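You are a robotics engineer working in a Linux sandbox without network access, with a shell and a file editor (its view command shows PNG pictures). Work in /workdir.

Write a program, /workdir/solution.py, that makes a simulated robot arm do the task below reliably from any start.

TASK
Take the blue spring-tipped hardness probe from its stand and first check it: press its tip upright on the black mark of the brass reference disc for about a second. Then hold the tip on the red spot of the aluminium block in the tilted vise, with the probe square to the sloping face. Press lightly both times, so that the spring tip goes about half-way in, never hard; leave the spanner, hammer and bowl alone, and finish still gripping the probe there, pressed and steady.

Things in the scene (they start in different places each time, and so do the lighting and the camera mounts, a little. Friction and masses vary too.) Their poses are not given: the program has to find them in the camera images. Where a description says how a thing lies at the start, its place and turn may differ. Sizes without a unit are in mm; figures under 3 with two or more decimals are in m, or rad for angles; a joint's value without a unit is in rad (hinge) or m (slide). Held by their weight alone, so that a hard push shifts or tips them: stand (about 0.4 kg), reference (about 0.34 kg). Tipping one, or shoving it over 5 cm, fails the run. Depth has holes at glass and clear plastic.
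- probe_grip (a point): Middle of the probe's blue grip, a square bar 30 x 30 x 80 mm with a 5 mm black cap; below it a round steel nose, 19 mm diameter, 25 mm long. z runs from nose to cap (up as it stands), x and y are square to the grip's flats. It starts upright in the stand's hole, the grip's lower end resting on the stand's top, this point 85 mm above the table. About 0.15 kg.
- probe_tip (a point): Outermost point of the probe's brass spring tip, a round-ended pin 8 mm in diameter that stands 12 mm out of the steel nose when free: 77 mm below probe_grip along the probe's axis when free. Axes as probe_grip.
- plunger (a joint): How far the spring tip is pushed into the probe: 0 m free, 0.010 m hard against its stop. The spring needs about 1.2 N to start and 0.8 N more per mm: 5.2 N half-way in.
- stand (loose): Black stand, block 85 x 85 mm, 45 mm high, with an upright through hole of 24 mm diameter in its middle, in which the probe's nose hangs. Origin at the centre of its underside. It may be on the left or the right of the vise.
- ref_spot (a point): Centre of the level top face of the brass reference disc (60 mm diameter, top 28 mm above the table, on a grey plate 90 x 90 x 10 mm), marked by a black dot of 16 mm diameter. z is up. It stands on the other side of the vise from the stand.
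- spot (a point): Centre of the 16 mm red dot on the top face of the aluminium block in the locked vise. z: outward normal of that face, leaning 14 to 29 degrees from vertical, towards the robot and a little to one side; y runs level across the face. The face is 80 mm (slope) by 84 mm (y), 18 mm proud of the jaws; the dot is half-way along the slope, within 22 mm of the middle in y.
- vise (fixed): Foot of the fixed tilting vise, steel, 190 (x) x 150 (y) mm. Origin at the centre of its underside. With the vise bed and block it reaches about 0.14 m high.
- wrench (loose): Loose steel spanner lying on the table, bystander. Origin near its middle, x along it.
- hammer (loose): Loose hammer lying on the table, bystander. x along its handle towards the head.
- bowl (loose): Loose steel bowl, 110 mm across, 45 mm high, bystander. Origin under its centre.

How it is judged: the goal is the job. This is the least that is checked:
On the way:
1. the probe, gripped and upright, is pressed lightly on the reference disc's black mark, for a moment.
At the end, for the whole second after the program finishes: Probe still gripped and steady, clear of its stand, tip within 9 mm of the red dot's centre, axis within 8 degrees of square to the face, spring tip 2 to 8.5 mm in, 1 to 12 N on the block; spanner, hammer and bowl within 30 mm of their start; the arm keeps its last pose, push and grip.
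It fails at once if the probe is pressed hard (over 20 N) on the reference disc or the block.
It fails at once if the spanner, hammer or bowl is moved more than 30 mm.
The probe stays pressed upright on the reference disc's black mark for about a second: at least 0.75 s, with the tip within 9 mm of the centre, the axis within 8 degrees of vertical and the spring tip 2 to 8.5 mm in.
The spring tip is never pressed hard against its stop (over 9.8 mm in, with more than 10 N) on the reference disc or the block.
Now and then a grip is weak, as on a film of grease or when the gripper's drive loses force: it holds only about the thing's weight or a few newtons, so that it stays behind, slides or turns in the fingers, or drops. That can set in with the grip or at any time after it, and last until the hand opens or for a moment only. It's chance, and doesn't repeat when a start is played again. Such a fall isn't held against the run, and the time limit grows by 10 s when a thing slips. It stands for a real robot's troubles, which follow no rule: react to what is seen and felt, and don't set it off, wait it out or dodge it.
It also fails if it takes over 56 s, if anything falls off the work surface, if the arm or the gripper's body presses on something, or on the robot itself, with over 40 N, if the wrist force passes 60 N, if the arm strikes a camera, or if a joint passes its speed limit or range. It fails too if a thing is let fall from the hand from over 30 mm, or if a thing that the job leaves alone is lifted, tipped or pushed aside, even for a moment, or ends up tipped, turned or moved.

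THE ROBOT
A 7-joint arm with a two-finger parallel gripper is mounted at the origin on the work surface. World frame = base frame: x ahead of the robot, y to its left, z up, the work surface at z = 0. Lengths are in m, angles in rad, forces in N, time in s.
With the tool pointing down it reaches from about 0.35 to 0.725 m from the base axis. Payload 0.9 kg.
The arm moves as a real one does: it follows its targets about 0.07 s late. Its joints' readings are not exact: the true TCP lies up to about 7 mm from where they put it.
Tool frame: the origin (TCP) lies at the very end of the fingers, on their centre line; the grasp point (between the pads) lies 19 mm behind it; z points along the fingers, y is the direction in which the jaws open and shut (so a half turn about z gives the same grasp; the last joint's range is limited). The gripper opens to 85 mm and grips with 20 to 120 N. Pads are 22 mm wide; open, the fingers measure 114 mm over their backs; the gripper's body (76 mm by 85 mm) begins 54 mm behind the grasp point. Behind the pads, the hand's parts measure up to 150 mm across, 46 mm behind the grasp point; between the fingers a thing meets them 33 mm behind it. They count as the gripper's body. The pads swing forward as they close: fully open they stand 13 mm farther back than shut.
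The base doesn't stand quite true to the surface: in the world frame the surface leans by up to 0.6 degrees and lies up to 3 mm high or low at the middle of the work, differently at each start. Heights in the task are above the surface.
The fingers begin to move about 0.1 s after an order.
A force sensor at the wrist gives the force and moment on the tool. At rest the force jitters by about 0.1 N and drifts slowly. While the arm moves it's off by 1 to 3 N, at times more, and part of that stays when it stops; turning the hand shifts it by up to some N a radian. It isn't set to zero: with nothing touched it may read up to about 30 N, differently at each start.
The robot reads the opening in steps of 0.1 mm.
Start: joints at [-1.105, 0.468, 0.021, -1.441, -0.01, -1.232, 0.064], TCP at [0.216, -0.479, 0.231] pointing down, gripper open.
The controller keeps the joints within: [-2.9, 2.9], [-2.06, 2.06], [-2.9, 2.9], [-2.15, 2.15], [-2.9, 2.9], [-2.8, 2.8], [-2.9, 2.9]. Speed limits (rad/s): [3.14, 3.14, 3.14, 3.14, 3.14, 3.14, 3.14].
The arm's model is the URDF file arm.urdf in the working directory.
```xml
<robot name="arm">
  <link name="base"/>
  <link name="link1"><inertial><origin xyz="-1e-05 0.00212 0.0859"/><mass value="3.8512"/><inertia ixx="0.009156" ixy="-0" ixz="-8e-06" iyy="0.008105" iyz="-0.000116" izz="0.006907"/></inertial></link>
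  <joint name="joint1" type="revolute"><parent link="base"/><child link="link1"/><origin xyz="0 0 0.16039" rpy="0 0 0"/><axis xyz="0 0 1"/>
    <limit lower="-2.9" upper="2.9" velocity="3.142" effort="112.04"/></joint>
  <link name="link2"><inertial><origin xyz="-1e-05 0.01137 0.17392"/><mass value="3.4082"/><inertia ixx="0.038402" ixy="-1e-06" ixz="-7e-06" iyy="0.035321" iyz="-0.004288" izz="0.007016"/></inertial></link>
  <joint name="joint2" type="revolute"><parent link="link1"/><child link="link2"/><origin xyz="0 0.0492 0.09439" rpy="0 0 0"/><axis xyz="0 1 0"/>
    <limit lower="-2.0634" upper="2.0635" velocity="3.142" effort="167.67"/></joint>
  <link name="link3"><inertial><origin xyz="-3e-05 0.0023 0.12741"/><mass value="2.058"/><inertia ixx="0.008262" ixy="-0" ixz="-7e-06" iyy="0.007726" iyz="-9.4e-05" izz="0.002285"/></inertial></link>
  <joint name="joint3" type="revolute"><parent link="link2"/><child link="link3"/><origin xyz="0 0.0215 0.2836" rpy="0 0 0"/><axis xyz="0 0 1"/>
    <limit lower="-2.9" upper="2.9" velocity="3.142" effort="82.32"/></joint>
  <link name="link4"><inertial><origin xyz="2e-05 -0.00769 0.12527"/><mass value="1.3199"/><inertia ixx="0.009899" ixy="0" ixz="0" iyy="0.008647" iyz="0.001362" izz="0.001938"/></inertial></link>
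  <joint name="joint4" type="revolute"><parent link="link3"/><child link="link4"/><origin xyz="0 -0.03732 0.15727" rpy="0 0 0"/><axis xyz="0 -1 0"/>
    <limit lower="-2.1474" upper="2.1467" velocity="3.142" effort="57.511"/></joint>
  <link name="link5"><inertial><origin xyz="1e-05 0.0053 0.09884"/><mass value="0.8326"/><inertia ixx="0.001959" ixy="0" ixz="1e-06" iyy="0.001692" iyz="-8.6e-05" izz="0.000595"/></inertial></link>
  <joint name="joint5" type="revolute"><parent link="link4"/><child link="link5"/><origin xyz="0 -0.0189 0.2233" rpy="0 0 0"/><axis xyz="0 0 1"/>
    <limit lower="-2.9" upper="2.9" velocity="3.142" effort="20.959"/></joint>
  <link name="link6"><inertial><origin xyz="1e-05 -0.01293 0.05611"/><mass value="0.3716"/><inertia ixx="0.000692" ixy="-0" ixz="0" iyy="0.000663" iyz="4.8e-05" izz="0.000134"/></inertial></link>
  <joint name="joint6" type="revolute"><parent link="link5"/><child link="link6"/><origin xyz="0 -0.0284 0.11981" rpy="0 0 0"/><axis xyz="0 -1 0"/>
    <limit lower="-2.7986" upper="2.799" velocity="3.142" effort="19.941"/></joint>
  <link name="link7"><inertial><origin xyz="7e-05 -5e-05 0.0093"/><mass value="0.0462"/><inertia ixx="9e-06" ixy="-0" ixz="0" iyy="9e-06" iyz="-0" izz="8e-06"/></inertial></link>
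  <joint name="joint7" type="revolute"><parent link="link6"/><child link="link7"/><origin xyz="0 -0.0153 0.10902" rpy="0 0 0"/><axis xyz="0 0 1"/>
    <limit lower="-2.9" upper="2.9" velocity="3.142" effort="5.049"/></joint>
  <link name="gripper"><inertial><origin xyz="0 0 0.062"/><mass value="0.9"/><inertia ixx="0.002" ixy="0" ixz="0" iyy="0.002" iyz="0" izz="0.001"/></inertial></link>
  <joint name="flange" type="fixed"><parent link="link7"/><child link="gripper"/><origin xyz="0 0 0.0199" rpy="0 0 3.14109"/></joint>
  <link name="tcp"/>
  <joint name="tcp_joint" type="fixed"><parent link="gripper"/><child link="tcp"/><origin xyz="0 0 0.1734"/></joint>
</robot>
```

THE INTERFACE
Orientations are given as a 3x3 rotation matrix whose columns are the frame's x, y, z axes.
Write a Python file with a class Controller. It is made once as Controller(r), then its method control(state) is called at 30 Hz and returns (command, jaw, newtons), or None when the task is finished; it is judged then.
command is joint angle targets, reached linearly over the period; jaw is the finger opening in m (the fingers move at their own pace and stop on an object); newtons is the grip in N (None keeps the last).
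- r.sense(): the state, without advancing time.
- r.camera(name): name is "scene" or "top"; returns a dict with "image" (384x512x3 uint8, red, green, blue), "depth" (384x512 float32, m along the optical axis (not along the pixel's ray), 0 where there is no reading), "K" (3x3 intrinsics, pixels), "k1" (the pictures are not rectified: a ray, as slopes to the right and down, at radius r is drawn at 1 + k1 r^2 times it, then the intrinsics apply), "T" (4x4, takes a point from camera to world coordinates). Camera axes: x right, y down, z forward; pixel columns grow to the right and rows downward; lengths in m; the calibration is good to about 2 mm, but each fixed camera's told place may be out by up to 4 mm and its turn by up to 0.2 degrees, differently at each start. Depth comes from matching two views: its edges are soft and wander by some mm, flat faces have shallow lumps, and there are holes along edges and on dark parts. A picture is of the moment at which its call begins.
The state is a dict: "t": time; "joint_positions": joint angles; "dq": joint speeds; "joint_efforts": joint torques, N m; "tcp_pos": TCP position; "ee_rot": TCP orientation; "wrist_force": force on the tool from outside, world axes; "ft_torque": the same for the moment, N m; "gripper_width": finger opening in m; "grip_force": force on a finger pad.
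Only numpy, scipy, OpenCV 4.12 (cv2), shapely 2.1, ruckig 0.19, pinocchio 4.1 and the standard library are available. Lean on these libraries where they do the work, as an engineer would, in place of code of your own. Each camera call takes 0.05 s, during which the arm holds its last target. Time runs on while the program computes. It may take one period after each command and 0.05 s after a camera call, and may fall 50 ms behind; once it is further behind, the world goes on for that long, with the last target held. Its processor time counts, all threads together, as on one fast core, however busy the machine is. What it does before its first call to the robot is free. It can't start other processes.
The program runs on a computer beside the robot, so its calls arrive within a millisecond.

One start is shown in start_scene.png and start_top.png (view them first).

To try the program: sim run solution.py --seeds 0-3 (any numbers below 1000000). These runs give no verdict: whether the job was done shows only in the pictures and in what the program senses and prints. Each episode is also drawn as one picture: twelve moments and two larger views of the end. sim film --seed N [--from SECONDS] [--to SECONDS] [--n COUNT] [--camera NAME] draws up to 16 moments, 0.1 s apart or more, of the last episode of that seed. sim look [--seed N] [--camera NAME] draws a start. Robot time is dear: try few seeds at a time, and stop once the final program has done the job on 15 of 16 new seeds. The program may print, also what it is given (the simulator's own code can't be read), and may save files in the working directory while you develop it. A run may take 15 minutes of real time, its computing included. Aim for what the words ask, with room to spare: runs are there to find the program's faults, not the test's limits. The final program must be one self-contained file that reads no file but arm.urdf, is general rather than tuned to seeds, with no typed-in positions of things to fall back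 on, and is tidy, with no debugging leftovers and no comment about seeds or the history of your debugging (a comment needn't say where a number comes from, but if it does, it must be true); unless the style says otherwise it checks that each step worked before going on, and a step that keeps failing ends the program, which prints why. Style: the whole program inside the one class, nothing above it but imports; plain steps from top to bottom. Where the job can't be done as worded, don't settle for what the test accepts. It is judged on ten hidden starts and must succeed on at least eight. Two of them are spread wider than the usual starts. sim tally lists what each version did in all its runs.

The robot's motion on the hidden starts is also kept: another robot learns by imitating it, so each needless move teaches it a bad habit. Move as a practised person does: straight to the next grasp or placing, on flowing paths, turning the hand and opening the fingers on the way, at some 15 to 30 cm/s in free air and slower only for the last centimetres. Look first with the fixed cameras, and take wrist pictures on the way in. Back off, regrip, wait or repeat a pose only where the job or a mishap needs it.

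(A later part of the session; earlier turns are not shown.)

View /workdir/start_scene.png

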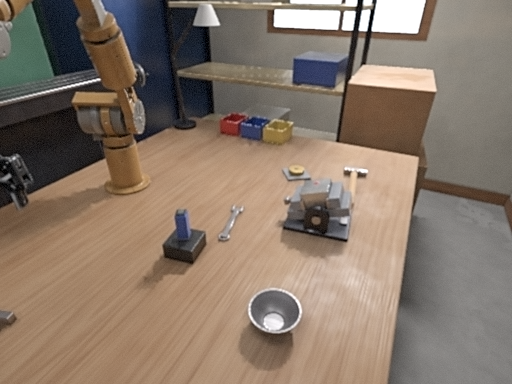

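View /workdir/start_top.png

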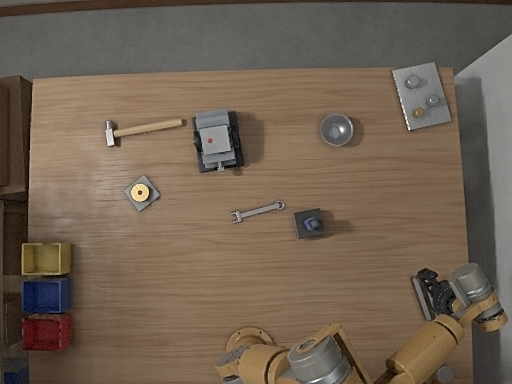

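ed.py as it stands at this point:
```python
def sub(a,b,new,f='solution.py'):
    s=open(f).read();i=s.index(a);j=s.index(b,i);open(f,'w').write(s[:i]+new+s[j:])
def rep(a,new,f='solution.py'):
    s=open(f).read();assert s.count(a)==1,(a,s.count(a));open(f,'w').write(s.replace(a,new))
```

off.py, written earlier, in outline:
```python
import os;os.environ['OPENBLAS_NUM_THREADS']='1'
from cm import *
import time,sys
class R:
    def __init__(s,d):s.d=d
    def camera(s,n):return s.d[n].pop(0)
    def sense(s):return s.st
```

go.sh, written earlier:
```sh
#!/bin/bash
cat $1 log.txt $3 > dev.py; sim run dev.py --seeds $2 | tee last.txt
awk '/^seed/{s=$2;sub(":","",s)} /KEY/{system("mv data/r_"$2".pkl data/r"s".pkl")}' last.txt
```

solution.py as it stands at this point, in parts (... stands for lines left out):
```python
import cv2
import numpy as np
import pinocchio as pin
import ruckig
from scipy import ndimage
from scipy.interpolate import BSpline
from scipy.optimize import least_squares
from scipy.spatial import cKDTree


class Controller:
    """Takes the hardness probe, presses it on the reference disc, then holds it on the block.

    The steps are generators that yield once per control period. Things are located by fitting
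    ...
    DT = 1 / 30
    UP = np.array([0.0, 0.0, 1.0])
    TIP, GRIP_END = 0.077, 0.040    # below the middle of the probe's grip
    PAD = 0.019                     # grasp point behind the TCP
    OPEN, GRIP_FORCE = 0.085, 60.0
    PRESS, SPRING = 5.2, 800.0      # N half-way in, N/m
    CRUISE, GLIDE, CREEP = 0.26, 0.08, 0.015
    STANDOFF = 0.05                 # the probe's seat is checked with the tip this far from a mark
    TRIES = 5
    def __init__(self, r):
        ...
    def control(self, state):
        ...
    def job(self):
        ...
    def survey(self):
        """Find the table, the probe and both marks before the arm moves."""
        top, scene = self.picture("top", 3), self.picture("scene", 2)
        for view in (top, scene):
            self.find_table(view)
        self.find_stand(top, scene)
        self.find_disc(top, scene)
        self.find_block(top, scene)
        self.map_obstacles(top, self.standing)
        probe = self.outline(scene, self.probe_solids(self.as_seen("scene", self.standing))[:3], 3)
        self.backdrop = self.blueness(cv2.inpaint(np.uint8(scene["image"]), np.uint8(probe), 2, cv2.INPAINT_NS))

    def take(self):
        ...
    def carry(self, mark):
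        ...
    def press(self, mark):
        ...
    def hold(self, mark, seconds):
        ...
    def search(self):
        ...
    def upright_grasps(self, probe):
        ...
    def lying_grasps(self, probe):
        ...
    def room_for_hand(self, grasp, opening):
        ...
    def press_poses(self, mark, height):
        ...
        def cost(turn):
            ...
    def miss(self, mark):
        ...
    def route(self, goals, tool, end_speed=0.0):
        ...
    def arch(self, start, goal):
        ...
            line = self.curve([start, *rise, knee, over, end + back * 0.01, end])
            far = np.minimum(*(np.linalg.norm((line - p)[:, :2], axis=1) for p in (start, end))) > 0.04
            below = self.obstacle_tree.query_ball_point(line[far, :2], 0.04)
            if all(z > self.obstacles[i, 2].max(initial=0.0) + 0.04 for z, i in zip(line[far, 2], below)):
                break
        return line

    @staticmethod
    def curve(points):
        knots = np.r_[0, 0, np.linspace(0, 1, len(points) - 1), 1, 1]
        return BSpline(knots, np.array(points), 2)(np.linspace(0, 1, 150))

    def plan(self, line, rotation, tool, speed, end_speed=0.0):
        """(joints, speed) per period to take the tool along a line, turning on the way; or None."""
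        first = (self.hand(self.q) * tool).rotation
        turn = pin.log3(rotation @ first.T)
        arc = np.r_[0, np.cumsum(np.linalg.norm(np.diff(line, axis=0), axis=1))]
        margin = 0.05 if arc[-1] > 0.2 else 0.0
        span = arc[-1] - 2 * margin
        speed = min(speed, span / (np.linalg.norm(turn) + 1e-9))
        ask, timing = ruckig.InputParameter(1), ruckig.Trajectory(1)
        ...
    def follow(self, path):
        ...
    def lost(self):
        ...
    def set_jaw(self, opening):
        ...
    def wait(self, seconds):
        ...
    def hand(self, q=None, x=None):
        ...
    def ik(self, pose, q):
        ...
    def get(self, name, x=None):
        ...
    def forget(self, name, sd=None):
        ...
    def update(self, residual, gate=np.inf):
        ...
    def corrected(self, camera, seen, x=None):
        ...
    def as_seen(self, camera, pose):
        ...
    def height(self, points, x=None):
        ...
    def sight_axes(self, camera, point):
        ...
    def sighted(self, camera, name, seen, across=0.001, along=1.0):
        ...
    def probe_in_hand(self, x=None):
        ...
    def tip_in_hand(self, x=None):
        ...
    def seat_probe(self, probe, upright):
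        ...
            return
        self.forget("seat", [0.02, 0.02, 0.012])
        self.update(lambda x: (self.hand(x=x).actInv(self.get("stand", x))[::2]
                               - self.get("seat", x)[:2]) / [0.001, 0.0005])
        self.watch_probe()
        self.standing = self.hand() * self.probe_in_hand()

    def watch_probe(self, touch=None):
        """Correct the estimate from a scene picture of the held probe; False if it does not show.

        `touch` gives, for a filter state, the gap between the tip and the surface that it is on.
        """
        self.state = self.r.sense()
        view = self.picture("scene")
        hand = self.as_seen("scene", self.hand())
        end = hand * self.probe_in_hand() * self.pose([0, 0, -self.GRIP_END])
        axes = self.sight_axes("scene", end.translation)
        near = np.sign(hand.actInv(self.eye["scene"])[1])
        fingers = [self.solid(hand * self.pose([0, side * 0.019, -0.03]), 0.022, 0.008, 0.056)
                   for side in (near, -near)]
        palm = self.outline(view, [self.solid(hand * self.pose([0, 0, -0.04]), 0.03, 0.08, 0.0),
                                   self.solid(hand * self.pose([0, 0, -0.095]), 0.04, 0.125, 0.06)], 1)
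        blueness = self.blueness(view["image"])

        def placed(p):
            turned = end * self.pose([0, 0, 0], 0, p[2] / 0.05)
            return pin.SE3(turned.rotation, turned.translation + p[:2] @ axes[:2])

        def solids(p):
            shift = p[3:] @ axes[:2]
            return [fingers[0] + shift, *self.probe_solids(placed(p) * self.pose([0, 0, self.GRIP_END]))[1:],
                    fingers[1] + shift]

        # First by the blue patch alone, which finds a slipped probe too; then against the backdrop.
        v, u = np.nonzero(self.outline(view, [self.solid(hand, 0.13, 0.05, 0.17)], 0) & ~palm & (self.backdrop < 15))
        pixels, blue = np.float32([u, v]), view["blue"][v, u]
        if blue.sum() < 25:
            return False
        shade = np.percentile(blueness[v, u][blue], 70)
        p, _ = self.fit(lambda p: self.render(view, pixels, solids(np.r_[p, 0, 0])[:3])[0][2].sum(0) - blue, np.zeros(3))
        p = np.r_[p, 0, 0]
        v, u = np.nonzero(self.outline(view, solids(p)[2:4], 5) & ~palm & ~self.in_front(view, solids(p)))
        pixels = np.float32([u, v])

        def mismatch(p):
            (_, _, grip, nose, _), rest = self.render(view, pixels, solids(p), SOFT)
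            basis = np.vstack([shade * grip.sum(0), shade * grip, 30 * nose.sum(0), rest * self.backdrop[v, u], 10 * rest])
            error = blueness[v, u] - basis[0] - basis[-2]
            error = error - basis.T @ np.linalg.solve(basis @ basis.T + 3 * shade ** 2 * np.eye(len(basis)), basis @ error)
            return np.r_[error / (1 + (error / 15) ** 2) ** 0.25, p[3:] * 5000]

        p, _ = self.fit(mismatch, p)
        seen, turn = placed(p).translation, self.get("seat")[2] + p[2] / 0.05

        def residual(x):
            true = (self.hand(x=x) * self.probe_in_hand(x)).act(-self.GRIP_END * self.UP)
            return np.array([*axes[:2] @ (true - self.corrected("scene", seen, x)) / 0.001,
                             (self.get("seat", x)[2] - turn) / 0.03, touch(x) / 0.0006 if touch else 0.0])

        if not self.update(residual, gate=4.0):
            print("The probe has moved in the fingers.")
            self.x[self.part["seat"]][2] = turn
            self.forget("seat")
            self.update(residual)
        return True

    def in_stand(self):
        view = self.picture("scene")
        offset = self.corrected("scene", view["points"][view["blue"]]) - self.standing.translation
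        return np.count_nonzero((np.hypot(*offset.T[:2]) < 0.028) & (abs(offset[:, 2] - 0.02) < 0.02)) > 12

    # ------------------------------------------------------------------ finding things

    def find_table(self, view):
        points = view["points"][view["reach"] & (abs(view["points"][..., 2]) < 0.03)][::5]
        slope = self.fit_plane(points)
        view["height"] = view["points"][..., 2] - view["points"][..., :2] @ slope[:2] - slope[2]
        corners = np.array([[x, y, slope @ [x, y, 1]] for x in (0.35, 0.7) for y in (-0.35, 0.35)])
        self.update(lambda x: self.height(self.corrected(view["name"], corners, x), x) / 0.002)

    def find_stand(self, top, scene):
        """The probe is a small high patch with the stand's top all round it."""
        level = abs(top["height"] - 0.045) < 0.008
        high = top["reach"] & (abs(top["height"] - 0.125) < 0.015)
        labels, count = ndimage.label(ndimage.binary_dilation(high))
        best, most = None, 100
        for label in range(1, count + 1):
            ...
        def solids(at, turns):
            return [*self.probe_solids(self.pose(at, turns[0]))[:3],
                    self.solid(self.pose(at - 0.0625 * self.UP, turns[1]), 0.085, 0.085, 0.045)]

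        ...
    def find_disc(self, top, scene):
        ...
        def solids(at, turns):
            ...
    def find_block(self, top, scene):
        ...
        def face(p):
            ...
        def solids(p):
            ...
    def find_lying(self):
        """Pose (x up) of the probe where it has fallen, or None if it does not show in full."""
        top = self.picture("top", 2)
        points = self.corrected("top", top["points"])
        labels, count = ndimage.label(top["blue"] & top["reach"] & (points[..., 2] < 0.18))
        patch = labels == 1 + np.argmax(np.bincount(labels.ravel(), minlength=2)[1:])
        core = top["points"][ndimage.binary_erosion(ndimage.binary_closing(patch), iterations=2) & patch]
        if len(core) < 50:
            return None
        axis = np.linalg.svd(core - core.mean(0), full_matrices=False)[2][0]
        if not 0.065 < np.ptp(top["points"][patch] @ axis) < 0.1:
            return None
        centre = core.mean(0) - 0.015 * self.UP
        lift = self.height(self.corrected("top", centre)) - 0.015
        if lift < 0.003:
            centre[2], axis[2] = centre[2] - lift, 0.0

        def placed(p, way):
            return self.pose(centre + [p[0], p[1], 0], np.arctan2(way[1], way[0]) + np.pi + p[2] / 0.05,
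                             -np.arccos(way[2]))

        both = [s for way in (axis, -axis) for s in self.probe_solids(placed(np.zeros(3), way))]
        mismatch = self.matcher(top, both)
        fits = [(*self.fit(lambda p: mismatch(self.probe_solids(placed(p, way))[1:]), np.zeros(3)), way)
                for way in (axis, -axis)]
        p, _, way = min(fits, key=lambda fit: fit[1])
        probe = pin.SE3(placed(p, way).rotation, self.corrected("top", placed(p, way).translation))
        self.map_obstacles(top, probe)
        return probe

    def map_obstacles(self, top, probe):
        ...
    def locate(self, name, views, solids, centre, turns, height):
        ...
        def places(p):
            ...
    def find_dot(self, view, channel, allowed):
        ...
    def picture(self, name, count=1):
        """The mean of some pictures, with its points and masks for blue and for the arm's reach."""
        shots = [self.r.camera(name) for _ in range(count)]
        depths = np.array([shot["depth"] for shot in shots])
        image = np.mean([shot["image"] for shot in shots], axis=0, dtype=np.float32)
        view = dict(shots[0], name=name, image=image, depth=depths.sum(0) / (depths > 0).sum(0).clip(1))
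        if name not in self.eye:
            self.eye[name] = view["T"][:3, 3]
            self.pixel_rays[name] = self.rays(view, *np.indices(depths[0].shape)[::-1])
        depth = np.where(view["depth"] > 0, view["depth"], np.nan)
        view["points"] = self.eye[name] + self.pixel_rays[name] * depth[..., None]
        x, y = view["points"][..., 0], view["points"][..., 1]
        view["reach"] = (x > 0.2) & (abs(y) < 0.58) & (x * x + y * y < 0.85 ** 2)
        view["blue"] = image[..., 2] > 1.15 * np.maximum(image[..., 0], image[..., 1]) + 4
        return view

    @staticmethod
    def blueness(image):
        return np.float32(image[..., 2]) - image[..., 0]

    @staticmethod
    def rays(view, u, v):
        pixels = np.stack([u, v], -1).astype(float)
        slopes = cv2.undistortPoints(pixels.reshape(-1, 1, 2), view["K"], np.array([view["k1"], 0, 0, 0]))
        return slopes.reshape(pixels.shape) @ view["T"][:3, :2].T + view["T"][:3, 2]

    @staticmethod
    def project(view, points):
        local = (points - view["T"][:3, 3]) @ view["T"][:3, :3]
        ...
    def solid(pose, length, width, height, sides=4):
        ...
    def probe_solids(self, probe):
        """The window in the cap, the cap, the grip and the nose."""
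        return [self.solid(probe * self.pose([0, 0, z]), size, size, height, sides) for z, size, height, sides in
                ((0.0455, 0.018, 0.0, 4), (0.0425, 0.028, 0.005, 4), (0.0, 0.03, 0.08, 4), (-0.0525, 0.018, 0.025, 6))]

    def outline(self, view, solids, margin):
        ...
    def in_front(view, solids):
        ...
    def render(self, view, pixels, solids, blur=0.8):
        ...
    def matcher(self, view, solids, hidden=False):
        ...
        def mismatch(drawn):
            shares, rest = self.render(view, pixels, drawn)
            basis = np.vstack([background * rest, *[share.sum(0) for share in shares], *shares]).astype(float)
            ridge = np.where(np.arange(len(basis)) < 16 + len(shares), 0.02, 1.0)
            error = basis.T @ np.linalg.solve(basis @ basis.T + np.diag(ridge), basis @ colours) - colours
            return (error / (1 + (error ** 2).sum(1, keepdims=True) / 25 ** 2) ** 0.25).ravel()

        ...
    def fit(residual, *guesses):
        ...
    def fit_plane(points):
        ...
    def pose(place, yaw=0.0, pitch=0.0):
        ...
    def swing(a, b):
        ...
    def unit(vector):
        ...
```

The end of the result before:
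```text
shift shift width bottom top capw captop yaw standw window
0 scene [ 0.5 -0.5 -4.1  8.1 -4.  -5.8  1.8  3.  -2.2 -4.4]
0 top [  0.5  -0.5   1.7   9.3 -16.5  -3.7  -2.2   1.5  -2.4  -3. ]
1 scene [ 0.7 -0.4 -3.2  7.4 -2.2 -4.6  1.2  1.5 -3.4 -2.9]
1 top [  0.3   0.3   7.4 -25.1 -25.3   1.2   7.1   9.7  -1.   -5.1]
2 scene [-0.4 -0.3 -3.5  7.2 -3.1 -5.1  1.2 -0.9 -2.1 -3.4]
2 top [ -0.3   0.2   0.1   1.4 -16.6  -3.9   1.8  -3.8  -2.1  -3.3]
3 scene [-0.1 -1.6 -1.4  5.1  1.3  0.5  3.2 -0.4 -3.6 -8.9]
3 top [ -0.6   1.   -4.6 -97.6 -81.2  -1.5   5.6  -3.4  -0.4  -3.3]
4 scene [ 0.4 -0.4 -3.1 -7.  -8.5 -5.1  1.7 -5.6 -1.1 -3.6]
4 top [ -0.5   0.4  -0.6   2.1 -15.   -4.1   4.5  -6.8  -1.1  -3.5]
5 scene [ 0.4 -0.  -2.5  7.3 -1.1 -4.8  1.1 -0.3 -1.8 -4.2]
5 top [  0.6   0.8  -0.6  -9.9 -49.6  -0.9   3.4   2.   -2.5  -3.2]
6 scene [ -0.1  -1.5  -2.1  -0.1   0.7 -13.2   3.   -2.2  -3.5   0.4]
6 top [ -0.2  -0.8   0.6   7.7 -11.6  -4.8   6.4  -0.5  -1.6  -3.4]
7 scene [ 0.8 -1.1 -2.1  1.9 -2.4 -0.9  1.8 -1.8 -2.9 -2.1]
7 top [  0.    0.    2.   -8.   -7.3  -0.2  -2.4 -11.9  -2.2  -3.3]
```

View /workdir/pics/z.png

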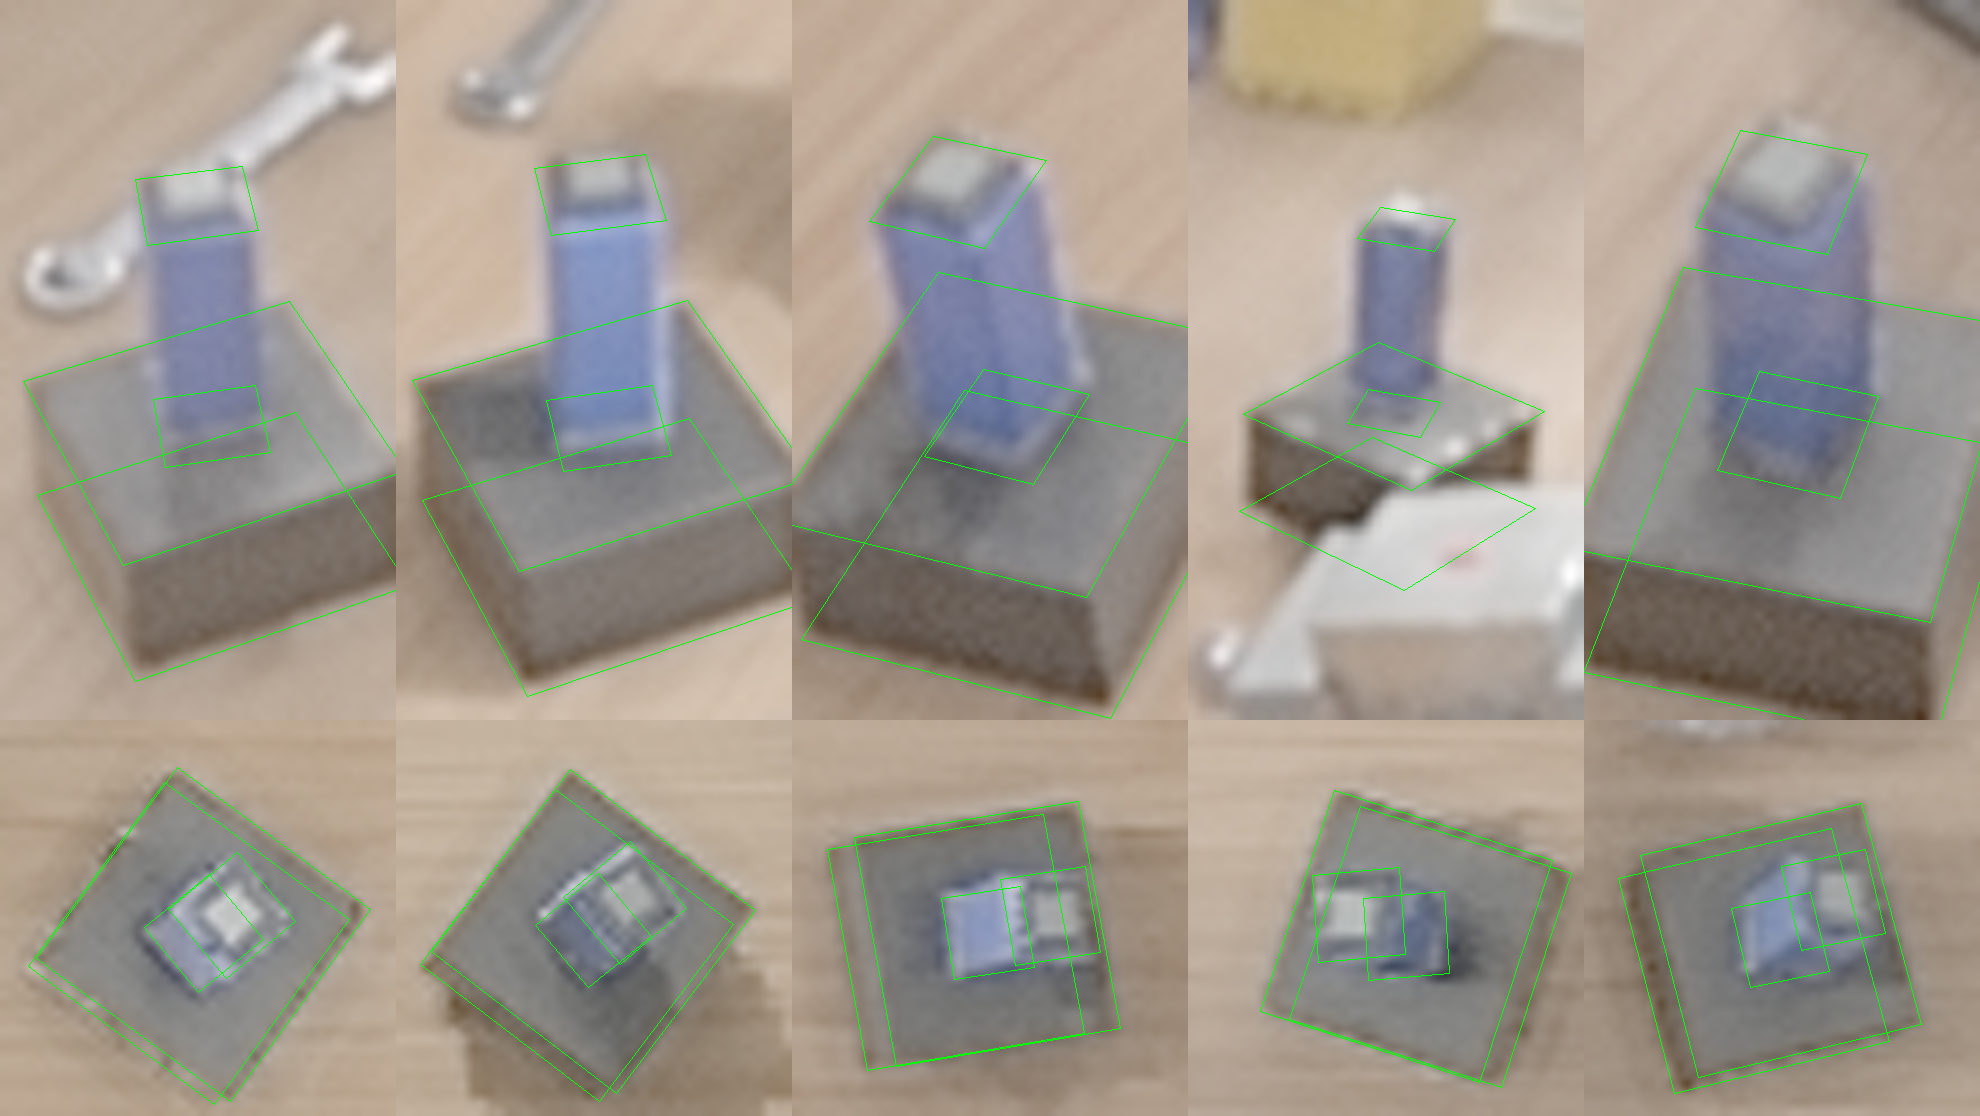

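```bash
cd /workdir; python - <<'E'
from ed import *
rep('((0.0455, 0.018, 0.0, 4), (0.0425, 0.028, 0.005, 4), (0.0, 0.03, 0.08, 4), (-0.0525, 0.018, 0.025, 6))]','''((0.0465, 0.0145, 0.0, 4), (0.042, 0.0232, 0.008, 4), (0.002, 0.0272, 0.072, 4),
                 (-0.0495, 0.017, 0.031, 6))]''')
rep('"""The window in the cap, the cap, the grip and the nose."""','"""The window in the cap, the cap, the grip and the nose, less their rounded edges."""')
rep('0.085, 0.085, 0.045)','0.083, 0.083, 0.045)')
rep('tiles=[]','tiles=[]\nfrom scipy.optimize import least_squares','off.py')
E
cat > sh2.py <<'E'
from off import *
import io,contextlib
for i in range(8):
    d=load(i);c=Controller(R(load(i)))
    with contextlib.redirect_stdout(io.StringIO()) as o:c.survey()
    ys=np.radians(float(o.getvalue().split('stand [')[1].split(']')[0].split()[1]))
    c.r=R(d);out=[]
    for n in('top','scene'):
        v=c.picture(n,3);P=c.as_seen(n,c.standing);ax=c.sight_axes(n,P.translation)[:2]
        def sol(p):
            Q=pin.SE3(P.rotation,P.translation+p[:2]@ax);G=pin.SE3(P.rotation,Q.translation+p[3:]@ax)*c.pose([0,0,0],p[2]/.0573)
            return c.probe_solids(G)[:3]+[c.solid(c.pose(Q.translation-.0625*c.UP,ys),.083,.083,.045)]
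        m=c.matcher(v,sol(np.zeros(5)));p,_=c.fit(lambda p:m(sol(p)),np.zeros(5));p,_=c.fit(lambda p:m(sol(p)),p);out.append((p*1e3).round(1))
    Q=pin.SE3(P.rotation,P.translation+p[:2]@ax)
    w,u=np.nonzero(c.outline(v,sol(p)[:3],4));px=np.float32([u,w]);b=c.blueness(v['image'])[w,u]
    def f(p):
        sh,rest=c.render(v,px,c.probe_solids(Q)[1:2]+[c.solid(Q*c.pose([0,0,.002+(p[0]+p[1])/2]),.0272+p[2],.0272+p[2],.072+p[1]-p[0])+p[4]*ax[0]],1.4+p[3]*100)
        A=np.vstack([sh[1],rest*c.backdrop[w,u]]).T;return A@np.linalg.lstsq(A,b,rcond=1e-2)[0]-b
    print(i,np.degrees(pin.rpy.matrixToRpy(P.rotation)[2]).round(1)%90,*out,'blue bottom,top,w,blur',(c.fit(f,np.zeros(5))[0]*1e3).round(1))
E
python sh2.py; python off.py | grep -e watch -e '^       ' -e '^[0-3]' -e moved
```

View /workdir/pics/z.png

```text
0 43.099999999999994 [ 0.4 -0.3  3.2 -0.2  0.5] [-0.1 -0.   0.4 -0.6  0. ] blue bottom,top,w,blur [ 7.2  9.7  1.4 18.5 -0.9]
1 41.0 [-0.1  0.   0.7  0.8  0.4] [-0.9 -0.8  0.2  1.4  1.1] blue bottom,top,w,blur [ 5.8 11.   2.6 16.4  0.4]
2 5.0 [ 0.1 -0.7 -3.7 -0.4  1.3] [-0.2  0.2  3.5 -0.4  0. ] blue bottom,top,w,blur [ 2.3  4.5 -0.2  6.1 -0.7]
3 89.7 [ 0.   1.1 -6.  -1.   0.7] [ 0.6  0.2  3.2 -1.7  0.1] blue bottom,top,w,blur [ 3.5  7.2  1.   6.8 -0.1]
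4 1.4000000000000057 [-0.1 -0.1 -2.5  0.2  0. ] [ 0.4 -0.4  1.9  0.5 -0. ] blue bottom,top,w,blur [ 3.4  6.2 -0.3  7.2  0.4]
5 33.2 [-1.3 -0.2  3.2  1.7  0.4] [-0.4 -0.3 -4.9  1.1  1.4] blue bottom,top,w,blur [ 6.8  9.   2.7 11.2  3.7]
6 4.099999999999994 [ 0.2 -0.4  3.  -0.7  1.9] [-0.5 -0.4 -4.6  1.5  0.4] blue bottom,top,w,blur [5.  7.4 2.3 8.6 1.7]
7 88.30000000000001 [  0.1   0.3 -17.8  -0.6  -1. ] [ 0.4 -0.   6.5 -0.2 -1. ] blue bottom,top,w,blur [ 7.   7.5  5.  14.2  3.6]
0
   watch [-1.1351  4.5461] -3.2 res [ 1.0039 -4.3399  1.879   0.    ]
   watch [0.7157 3.1965] -0.5 res [-0.801  -2.9674  0.3197  0.    ]
       disc [-2.5325  3.7954 -7.7711] 0.059
   watch [ 0.9998 -0.3264] 2.4 res [-1.0554  0.495  -1.4137 -1.073 ]
       disc [-1.6593  3.8391  5.1999] 0.069
   watch [-1.5162  3.7167] -8.8 res [ 1.4237 -3.593   5.1106  0.    ]
The probe has moved in the fingers.
       block [ -4.5284   4.6498 -10.2612] 0.055
   watch [ 0.0392 -0.3319] -0.8 res [-0.1334  0.4536  0.4807  6.1652]
       block [-7.3689  5.1415  5.2854] 0.054
1
   watch [3.8132 5.0489] 7.2 res [-3.9295 -4.9136 -4.2157  0.    ]
The probe has moved in the fingers.
   watch [-0.9189 -3.1376] -2.4 res [0.8392 3.3241 1.3942 0.    ]
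       disc [  7.9907   6.1938 -20.0384] 0.058
   watch [ 0.0984 -0.1487] 0.3 res [-0.1812  0.3401 -0.2     4.5705]
       disc [1.4996 8.2121 5.1451] 0.052
   watch [-0.8591  0.1134] -5.1 res [0.7597 0.0175 2.9716 0.    ]
       block [  5.0278   6.9249 -15.8197] 0.065
   watch [-0.1282  0.4075] -3.6 res [ 0.0375 -0.2857  2.092   4.5659]
       block [1.8307 7.5562 4.8162] 0.069
2
   watch [0.8593 1.7755] 4.3 res [-0.8281 -1.7671 -2.4987  0.    ]
   watch [-1.3098  1.4812] 0.5 res [ 1.322  -1.5294 -0.3015  0.    ]
       disc [ 1.1482  3.8339 -8.0482] 0.062
   watch [-0.1648  0.1637] 0.5 res [ 0.1884 -0.2384 -0.2628 -1.986 ]
       disc [1.2782 2.8661 5.2302] 0.064
   watch [ 0.4847 -0.8261] -2.5 res [-0.4173  0.7814  1.4736  0.    ]
       block [-0.5447  3.9445 -9.1946] 0.055
   watch [-0.4053 -0.2276] -2.9 res [0.4552 0.2045 1.6952 2.3075]
       block [-1.0553  3.8763  5.1299] 0.056
3
   watch [-0.5313  1.4739] 0.5 res [ 0.5237 -1.3712 -0.2951  0.    ]
   watch [ 0.3625 -0.1344] 1.4 res [-0.3779  0.1794 -0.8376  0.    ]
       disc [ -1.06     0.2511 -12.6333] 0.073
   watch [-0.2297  0.0042] 0.7 res [ 0.2158  0.0427 -0.4288 -4.8977]
       disc [-0.0761 -1.4646  5.3933] 0.065
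   watch [0.4192 3.8206] 0.1 res [-0.4902 -3.7242 -0.0534  0.    ]
       block [  3.019    1.5258 -12.9308] 0.064
   watch [1.1686 1.984 ] 0.8 res [-1.2052 -1.9682 -0.4898  2.3927]
       block [3.7127 2.4446 4.8806] 0.059
```

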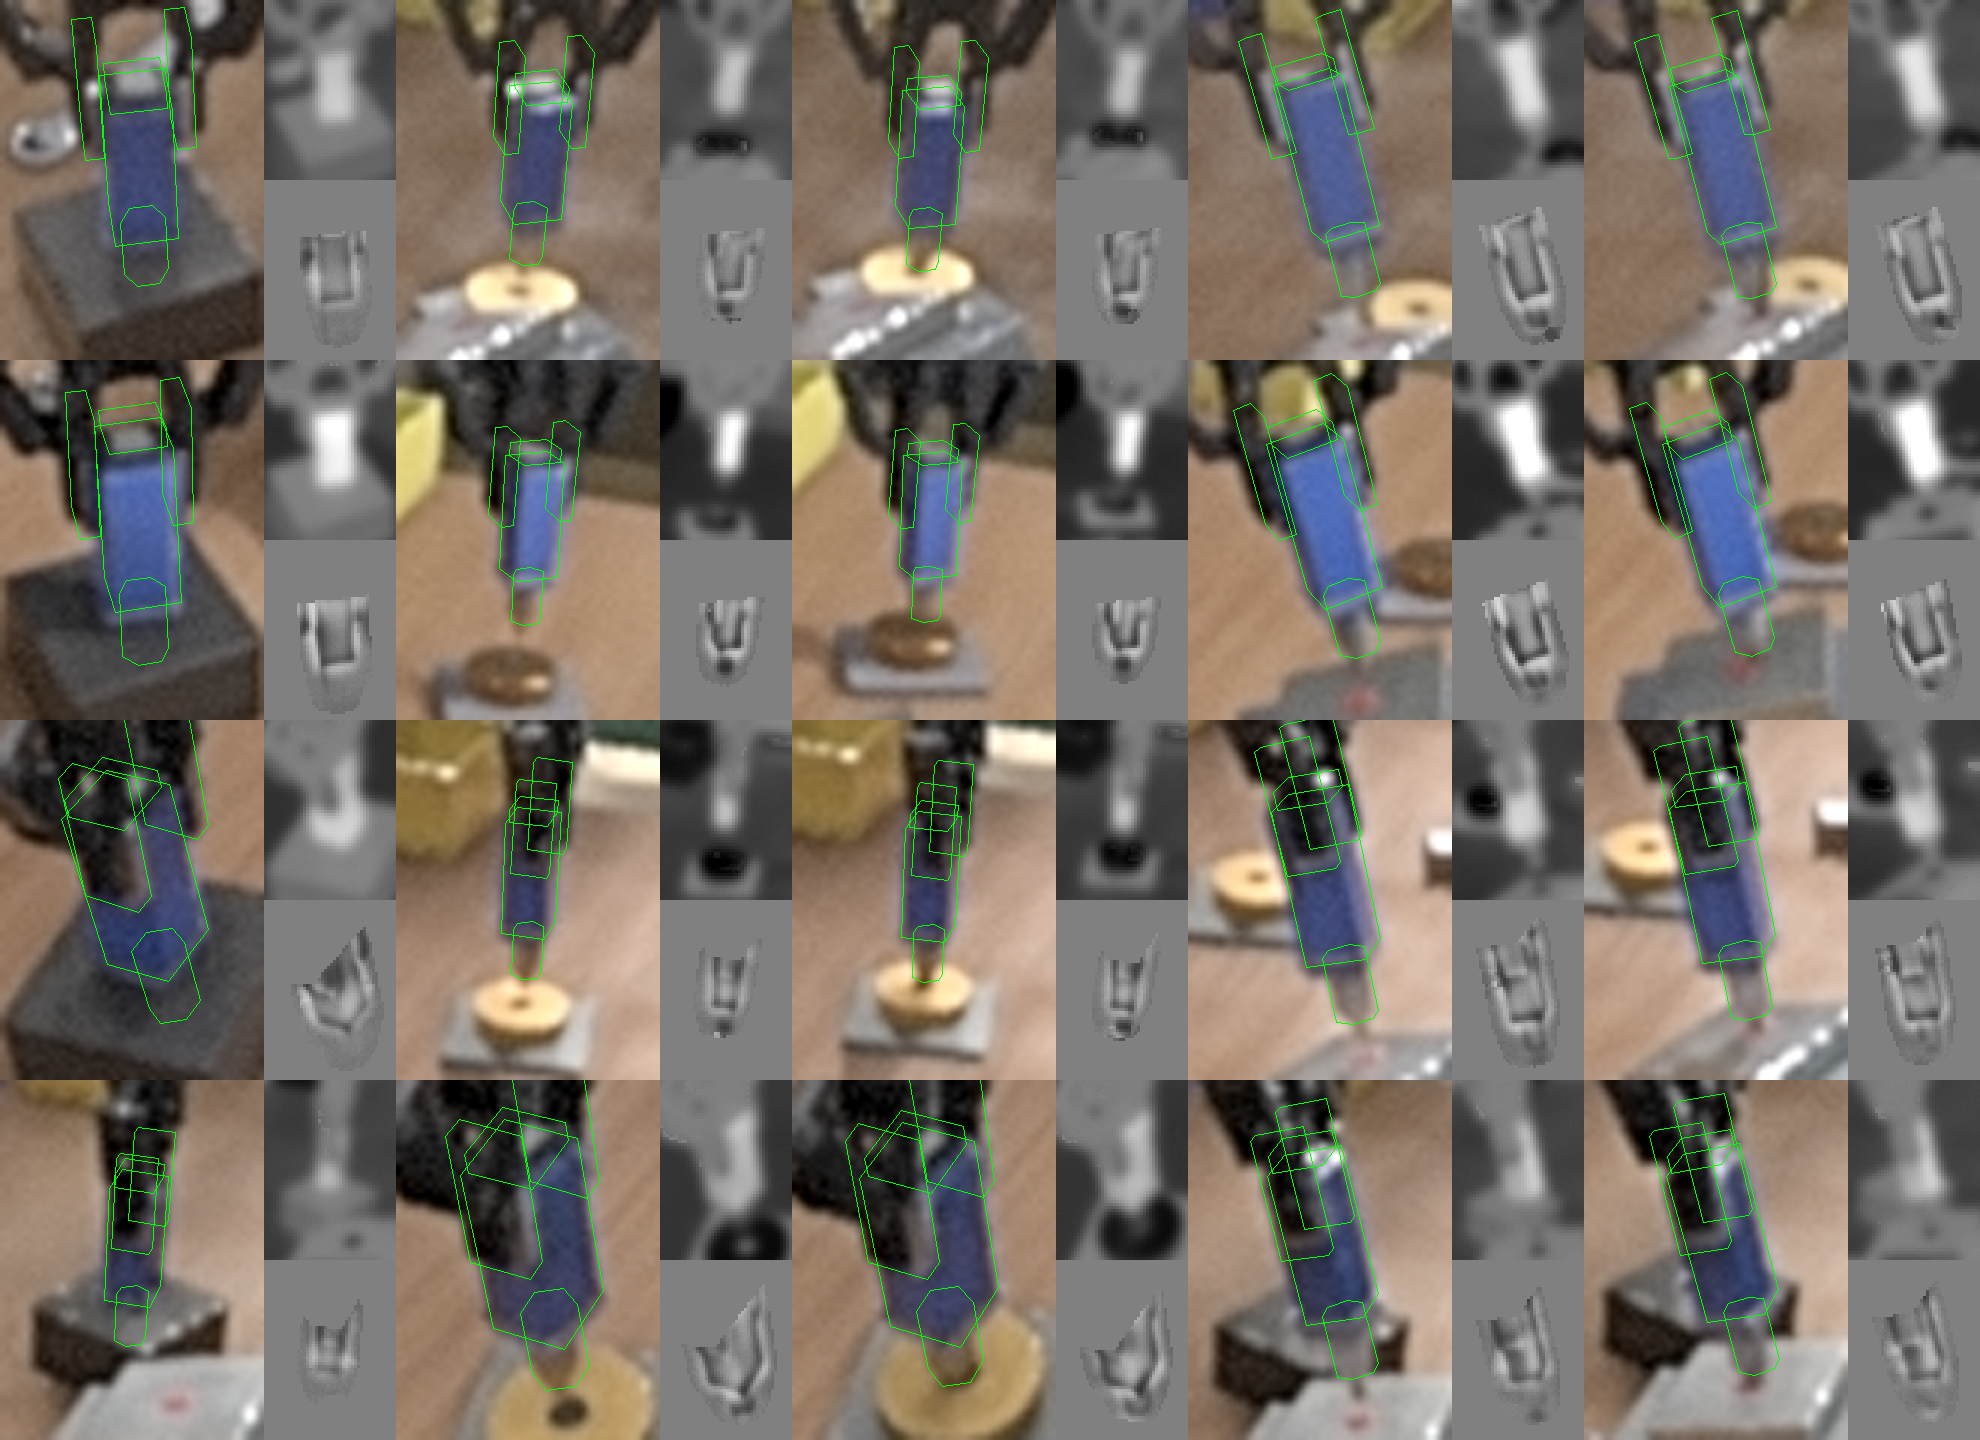

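```bash
cd /workdir; python - <<'E'
from ed import *
sub("    w,u=np.nonzero","    print(i,",'''    w,u=np.nonzero(c.outline(v,sol(p)[:3],6));w,u=np.mgrid[w.min():w.max(),u.min():u.max()];px=np.float32([u.ravel(),w.ravel()]);b=c.blueness(v['image'])[w,u].ravel()
    def f(p):
        sh,rest=c.render(v,px,c.probe_solids(Q)[1:2]+[c.solid(Q*c.pose([0,0,.002+(p[0]+p[1])/2]),.0272+p[2],.0272+p[2],.072+p[1]-p[0])+p[4]*ax[0]],.6)
        bl=lambda a:cv2.GaussianBlur(a.reshape(u.shape),(15,15),1.5+p[3]*100).ravel()
        A=np.vstack([*map(bl,sh[1]),bl(rest)*c.backdrop[w,u].ravel()]).T;return A@np.linalg.lstsq(A,b,rcond=1e-4)[0]-b
''','sh2.py')
E
python sh2.py | cut -d']' -f3-
```

```text
 blue bottom,top,w,blur [ 5.5 -0.6  0.2  4.9  0.2]
 blue bottom,top,w,blur [ 4.  -0.6 -0.2  5.4  2.4]
 blue bottom,top,w,blur [ 1.8 -0.1  0.2  4.2 -0.5]
 blue bottom,top,w,blur [ 1.4 -0.2 -0.9  4.  -1.5]
 blue bottom,top,w,blur [2.6 1.3 0.2 5.5 0.2]
 blue bottom,top,w,blur [ 1.1 -0.3 -0.7  4.6  0.5]
 blue bottom,top,w,blur [ 2.4  1.7 -0.4  4.9 -0.2]
 blue bottom,top,w,blur [ 3.1 -2.7  1.1  3.7 -0.2]
```

```bash
cd /workdir; python - <<'E'
from ed import *
rep('self.backdrop = self.blueness(cv2.inpaint(np.uint8(scene["image"]), np.uint8(probe), 2, cv2.INPAINT_NS))','self.backdrop = np.float32(cv2.inpaint(np.uint8(scene["image"]), np.uint8(probe), 2, cv2.INPAINT_NS))')
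sub('    def watch_probe','    def in_stand','''    def watch_probe(self, touch=None):
        """Correct the estimate from a scene picture of the held probe; False if it does not show.

        `touch` gives, for a filter state, the gap between the tip and the surface that it is on.
        """
        self.state = self.r.sense()
        found = self.find_held(self.picture("scene"))
        if found is None:
            return False
        seen, turn = found
        across = self.sight_axes("scene", seen)[:2]

        def residual(x):
            true = (self.hand(x=x) * self.probe_in_hand(x)).act(-self.GRIP_END * self.UP)
            return np.array([*across @ (true - self.corrected("scene", seen, x)) / 0.0012,
                             (self.get("seat", x)[2] - turn) / 0.035, touch(x) / 0.0006 if touch else 0.0])

        if not self.update(residual, gate=4.0):
            print("The probe has moved in the fingers.")
            self.x[self.part["seat"]][2] = turn
            self.forget("seat")
            self.update(residual)
        return True

    def find_held(self, view):
        """Where the held grip's lower end is seen and how it is turned in the fingers, or None."""
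        hand = self.as_seen("scene", self.hand())
        end = hand * self.probe_in_hand() * self.pose([0, 0, -self.GRIP_END])
        across = self.sight_axes("scene", end.translation)[:2]
        parts = self.probe_solids(self.pose([0, 0, self.GRIP_END]))[1:]
        side = np.sign(hand.actInv(self.eye["scene"])[1])
        near, far = (self.solid(hand * self.pose([0, s * 0.019, -0.03]), 0.022, 0.008, 0.056) for s in (side, -side))
        palm = self.outline(view, [self.solid(hand * self.pose([0, 0, -0.04]), 0.03, 0.08, 0.0),
                                   self.solid(hand * self.pose([0, 0, -0.095]), 0.04, 0.125, 0.06)], 1)

        def solids(p, fingers=np.zeros(2)):
            rotation = end.rotation @ pin.rpy.rpyToMatrix(0.0, p[2] / 0.05, 0.0)
            probe = [part @ rotation.T + end.translation + p[:2] @ across for part in parts]
            return [near + fingers @ across, *probe, far + fingers @ across]

        # Roughly by the blue patch alone, which finds a slipped probe too.
        v, u = np.nonzero(self.outline(view, [self.solid(hand, 0.13, 0.05, 0.17)], 0) & ~palm)
        v, u = np.array([v, u])[:, ~self.is_blue(self.backdrop[v, u]) & ((u + v) % 2 == 0)]
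        pixels, blue = np.float32([u, v]), self.is_blue(view["image"][v, u])
        if blue.sum() < 12:
            return None
        p, _ = self.fit(lambda p: self.render(view, pixels, solids(p)[:3], 1.2)[0][2].sum(0) - blue, np.zeros(3))

        # Then finely against the backdrop, by brightness and by blueness, which the camera blurs.
        used = self.outline(view, solids(p)[2:4], 5)
        left, top, width, height = cv2.boundingRect(np.uint8(used))
        v, u = np.mgrid[top:top + height, left:left + width].reshape(2, -1)
        pixels, used = np.float32([u, v]), (used & ~palm & ~self.in_front(view, solids(p)))[v, u]
        channels = np.array([[0.3, 0.59, 0.11], [-1, 0, 1]])
        (light, hue), (back_light, back_hue) = (channels @ im[v, u][used].T for im in (view["image"], self.backdrop))
        shade = np.percentile(hue, 98)

        def blurred(layers, sigma):
            stack = np.vstack(layers).T.reshape(height, width, -1)
            return cv2.GaussianBlur(stack, (0, 0), sigma).reshape(len(used), -1)[used].T

        def mismatch(p):
            shares, rest = self.render(view, pixels, solids(p, p[3:]), 0.6)
            *grip, nose, back = blurred([shares[2], shares[3].sum(0), rest], 1.95)
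            grip, back = shade * np.array(grip), back * back_hue
            by_hue = self.leftover([grip, grip.sum(0), 30 * nose, back], hue - grip.sum(0) - back, 3 * shade ** 2)
            rest = rest[used] * back_light
            by_light = self.leftover([100 * np.vstack(shares)[:, used], rest], light - rest, 1000)
            error = np.r_[by_hue, LW * by_light]
            return np.r_[error / (1 + (error / 8) ** 2) ** 0.25, 4000 * p[3:]]

        p, _ = self.fit(mismatch, np.r_[p, 0, 0])
        return end.translation + p[:2] @ across, self.get("seat")[2] + p[2] / 0.05

'''.replace('LW','0.4'))
sub('    @staticmethod\n    def blueness','    @staticmethod\n    def rays','''    @staticmethod
    def is_blue(colours):
        return colours[..., 2] > 1.15 * np.maximum(colours[..., 0], colours[..., 1]) + 4

''')
rep('        view["blue"] = image[..., 2] > 1.15 * np.maximum(image[..., 0], image[..., 1]) + 4\n','')
rep('with its points and masks for blue and for the arm\'s reach','with its points and a mask for those near the arm\'s reach')
rep('view["points"][view["blue"]]','view["points"][self.is_blue(view["image"])]')
rep('top["blue"] & top["reach"]','self.is_blue(top["image"]) & top["reach"]')
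rep('''    @staticmethod
    def fit_plane''','''    @staticmethod
    def leftover(layers, values, ridge):
        """What the best mix of the layers leaves unexplained in the values."""
        basis = np.vstack(layers).astype(float)
        return values - basis.T @ np.linalg.solve(basis @ basis.T + np.eye(len(basis)) * ridge, basis @ values)

    @staticmethod
    def fit_plane''')
sub('            basis = np.vstack([background * rest','            return (error /','''            layers = [background * rest, *[share.sum(0) for share in shares], 0.14 * np.vstack(shares)]
            error = self.leftover(layers, colours, 0.02)
''')
E
cat > tr.txt <<'E'

_C2 = Controller
class Controller(_C2):
    def watch_probe(s, touch=None):
        a = (s.hand() * s.tip_in_hand()).translation.copy(); q = s.state['joint_positions']
        o = super().watch_probe(touch)
        b = (s.hand(q) * s.tip_in_hand()).translation
        m = min(('disc', 'block'), key=lambda m: s.miss(m)[0]); off, lean = s.miss(m)
        print(f"{s.state['t']:.1f} {'touch' if touch else 'look '} corr", ((b - a) * 1e3).round(1), 'seat', (s.get('seat') * [1e3, 1e3, 57.3]).round(1), f"w {s.state['gripper_width']*1e3:.1f}",
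              f"{m} off {off*1e3:.1f} lean {np.degrees(lean):.1f} F {s.state['wrist_force']@s.normal[m]-s.zero:.1f}" if touch else '', '' if o else 'UNSEEN')
        return o
E
./go.sh solution.py 0-7 tr.txt | grep -v drawn
```

```text
seed 0: ran (14.74 s, 0.34 s of it while the program computed)
  peaks (forces smoothed over 0.04 s; joint_speed as a share of its limit): {'wrist_N': 8.69, 'joint_speed': 0.32}
  printed:
    4.1 look  corr [-1.4  1.2  0.3] seat [-0.6  5.1 -0. ] w 29.2  
    6.7 look  corr [ 2.5 -0.9  0.8] seat [0.7 4.9 0. ] w 29.2  
    8.7 touch corr [ 0.5 -0.2  0.3] seat [0.7 5.1 0.2] w 29.2 disc off 0.8 lean 0.2 F 5.1 
    11.3 look  corr [ 1.6  0.1 -0.9] seat [0.3 7.4 0.3] w 29.2  
    13.2 touch corr [-0.1 -0.6 -0.5] seat [-0.3  8.2  0.2] w 29.2 block off 0.6 lean 0.1 F 5.2 
    Done: the probe is checked and pressed on the red spot.
    KEY 4118495 T 13.44
seed 1: ran (16.1 s, 0.37 s of it while the program computed)
  peaks (forces smoothed over 0.04 s; joint_speed as a share of its limit): {'wrist_N': 10.38, 'joint_speed': 0.32}
  printed:
    4.0 look  corr [-0.3  2.1  0.4] seat [-0.5  5.3  0.2] w 29.4  
    7.4 look  corr [-1.1  0.5  1.4] seat [-2.9  5.9  0. ] w 29.4  
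    9.4 touch corr [-0.1 -0.3  0.2] seat [-3.3  6.5 -0.1] w 29.4 disc off 0.6 lean 0.1 F 5.5 
    12.7 look  corr [-1.2 -0.7 -0.2] seat [-4.3  5.8 -0.2] w 29.4  
    14.6 touch corr [-0.1 -0.3 -0.3] seat [-5.   6.2 -0.3] w 29.4 block off 0.4 lean 0.0 F 5.1 
    Done: the probe is checked and pressed on the red spot.
    KEY 4070104 T 14.8
seed 2: ran (15.65 s, 0.42 s of it while the program computed)
  peaks (forces smoothed over 0.04 s; joint_speed as a share of its limit): {'wrist_N': 10.6, 'joint_speed': 0.32}
  printed:
    3.5 look  corr [0.4 1.3 0.1] seat [-0.7  5.8  0.4] w 29.2  
    7.1 look  corr [-3.2  2.8  0.7] seat [-3.5  6.3  0.1] w 29.0  
    9.1 touch corr [ 0.9 -0.6  0.2] seat [-2.9  6.4  0.2] w 29.2 disc off 1.4 lean 0.1 F 5.5 
    12.2 look  corr [-0.2 -0.1 -0.4] seat [-3.5  6.9  0.2] w 29.0  
    14.1 touch corr [-0.6 -0.3 -0.6] seat [-4.3  7.4  0.1] w 29.2 block off 0.2 lean 0.1 F 5.2 
    Done: the probe is checked and pressed on the red spot.
    KEY 4040655 T 14.35
seed 3: ran (17.3 s, 0.37 s of it while the program computed)
  peaks (forces smoothed over 0.04 s; joint_speed as a share of its limit): {'wrist_N': 11.09, 'joint_speed': 0.21}
  printed:
    5.1 look  corr [ 1.1  0.3 -0. ] seat [-0.4  6.4  0.4] w 29.7  
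    8.4 look  corr [-0.5 -0.1  0.1] seat [-0.6  6.3  0.4] w 29.7  
    10.4 touch corr [0.5 0.  1.1] seat [-1.   6.3  0.5] w 29.7 disc off 1.9 lean 0.2 F 5.3 
    13.8 look  corr [ 0.1 -0.1  0.8] seat [-0.1  5.3  0.4] w 29.7  
    15.8 touch corr [-0.1 -0.   0.3] seat [0.3 4.8 0.3] w 29.7 block off 0.5 lean 0.1 F 5.1 
    Done: the probe is checked and pressed on the red spot.
    KEY 4070506 T 16.0
seed 4: ran (11.36 s, 0.36 s of it while the program computed)
  peaks (forces smoothed over 0.04 s; joint_speed as a share of its limit): {'wrist_N': 8.51, 'joint_speed': 0.21}
  printed:
    3.8 look  corr [0.8 2.1 0.2] seat [-0.1  6.   0.3] w 29.7  
    7.1 look  corr [0. 0. 0.] seat [-0.1  6.   0.3] w 29.7  UNSEEN
    7.3 look  corr [0. 0. 0.] seat [-0.1  6.   0.3] w 29.7  UNSEEN
    7.3 s, disc: the probe is not to be seen in the hand.
    7.8 look  corr [0. 0. 0.] seat [-0.1  6.   0.3] w 29.7  UNSEEN
    8.0 look  corr [0. 0. 0.] seat [-0.1  6.   0.3] w 29.7  UNSEEN
    8.0 s, disc: the probe is not to be seen in the hand.
    8.4 look  corr [0. 0. 0.] seat [-0.1  6.   0.3] w 29.7  UNSEEN
    8.7 look  corr [0. 0. 0.] seat [-0.1  6.   0.3] w 29.7  UNSEEN
    8.7 s, disc: the probe is not to be seen in the hand.
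    9.1 look  corr [0. 0. 0.] seat [-0.1  6.   0.3] w 29.7  UNSEEN
    9.3 look  corr [0. 0. 0.] seat [-0.1  6.   0.3] w 29.7  UNSEEN
    9.3 s, disc: the probe is not to be seen in the hand.
    9.8 look  corr [0. 0. 0.] seat [-0.1  6.   0.3] w 29.7  UNSEEN
    10.0 look  corr [0. 0. 0.] seat [-0.1  6.   0.3] w 29.7  UNSEEN
    10.0 s, disc: the probe is not to be seen in the hand.
    Stopped: no good press on the disc in 5 tries.
    KEY 4046678 T 10.01
seed 5: ran (15.33 s, 0.3 s of it while the program computed)
  peaks (forces smoothed over 0.04 s; joint_speed as a share of its limit): {'wrist_N': 13.92, 'joint_speed': 0.34}
  printed:
    3.9 look  corr [0.3 1.1 0.2] seat [-0.3  5.9  0.3] w 29.2  
    7.1 look  corr [-2.1  0.9 -0.5] seat [-1.6  6.1  0.3] w 29.2  
    9.1 touch corr [-0.   0.3  0.7] seat [-2.5  6.6  0.4] w 29.2 disc off 1.0 lean 0.3 F 5.5 
    11.9 look  corr [1.1 0.6 0.1] seat [-2.1  6.7  0.5] w 29.2  
    13.8 touch corr [-0.2 -0.3 -0.6] seat [-2.8  7.8  0.6] w 29.2 block off 0.6 lean 0.1 F 5.2 
    Done: the probe is checked and pressed on the red spot.
    KEY 4057493 T 14.03
seed 6: ran (17.89 s, 0.36 s of it while the program computed)
  peaks (forces smoothed over 0.04 s; joint_speed as a share of its limit): {'wrist_N': 9.66, 'joint_speed': 0.29}
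  printed:
    5.7 look  corr [ 0.3 -0.6 -0.2] seat [-0.2  6.5 -0.1] w 30.4  
    9.1 look  corr [ 2.1  1.1 -0.6] seat [ 0.8  7.2 -0. ] w 30.4  
    11.1 touch corr [-1.2  0.4  0.4] seat [ 1.1  5.9 -0.1] w 30.4 disc off 1.3 lean 0.2 F 5.4 
    14.4 look  corr [2.5 0.8 1.4] seat [ 3.   7.  -0.2] w 30.4  
    16.3 touch corr [1.  0.3 0.4] seat [ 3.5  7.8 -0.1] w 30.4 block off 1.0 lean 0.1 F 5.4 
    Done: the probe is checked and pressed on the red spot.
    KEY 4424768 T 16.59
seed 7: ran (17.62 s, 0.42 s of it while the program computed)
  peaks (forces smoothed over 0.04 s; joint_speed as a share of its limit): {'wrist_N': 15.32, 'joint_speed': 0.22}
  printed:
    5.0 look  corr [0.3 0.9 0.2] seat [-0.3  6.4 -0. ] w 33.2  
    8.2 look  corr [-0.3 -0.6  0. ] seat [-0.7  6.5 -0. ] w 29.3  
    10.2 touch corr [1.5 0.1 1. ] seat [-0.9  6.7  0.1] w 29.3 disc off 2.6 lean 0.4 F 5.3 
    13.9 look  corr [ 1.1 -0.  -0.1] seat [-0.6  7.8  0.3] w 29.3  
    16.1 touch corr [ 1.2 -0.   0.2] seat [-0.3  9.2  0.4] w 29.3 block off 1.5 lean 0.3 F 5.5 
    Done: the probe is checked and pressed on the red spot.
    KEY 3880950 T 16.32
8 run
```

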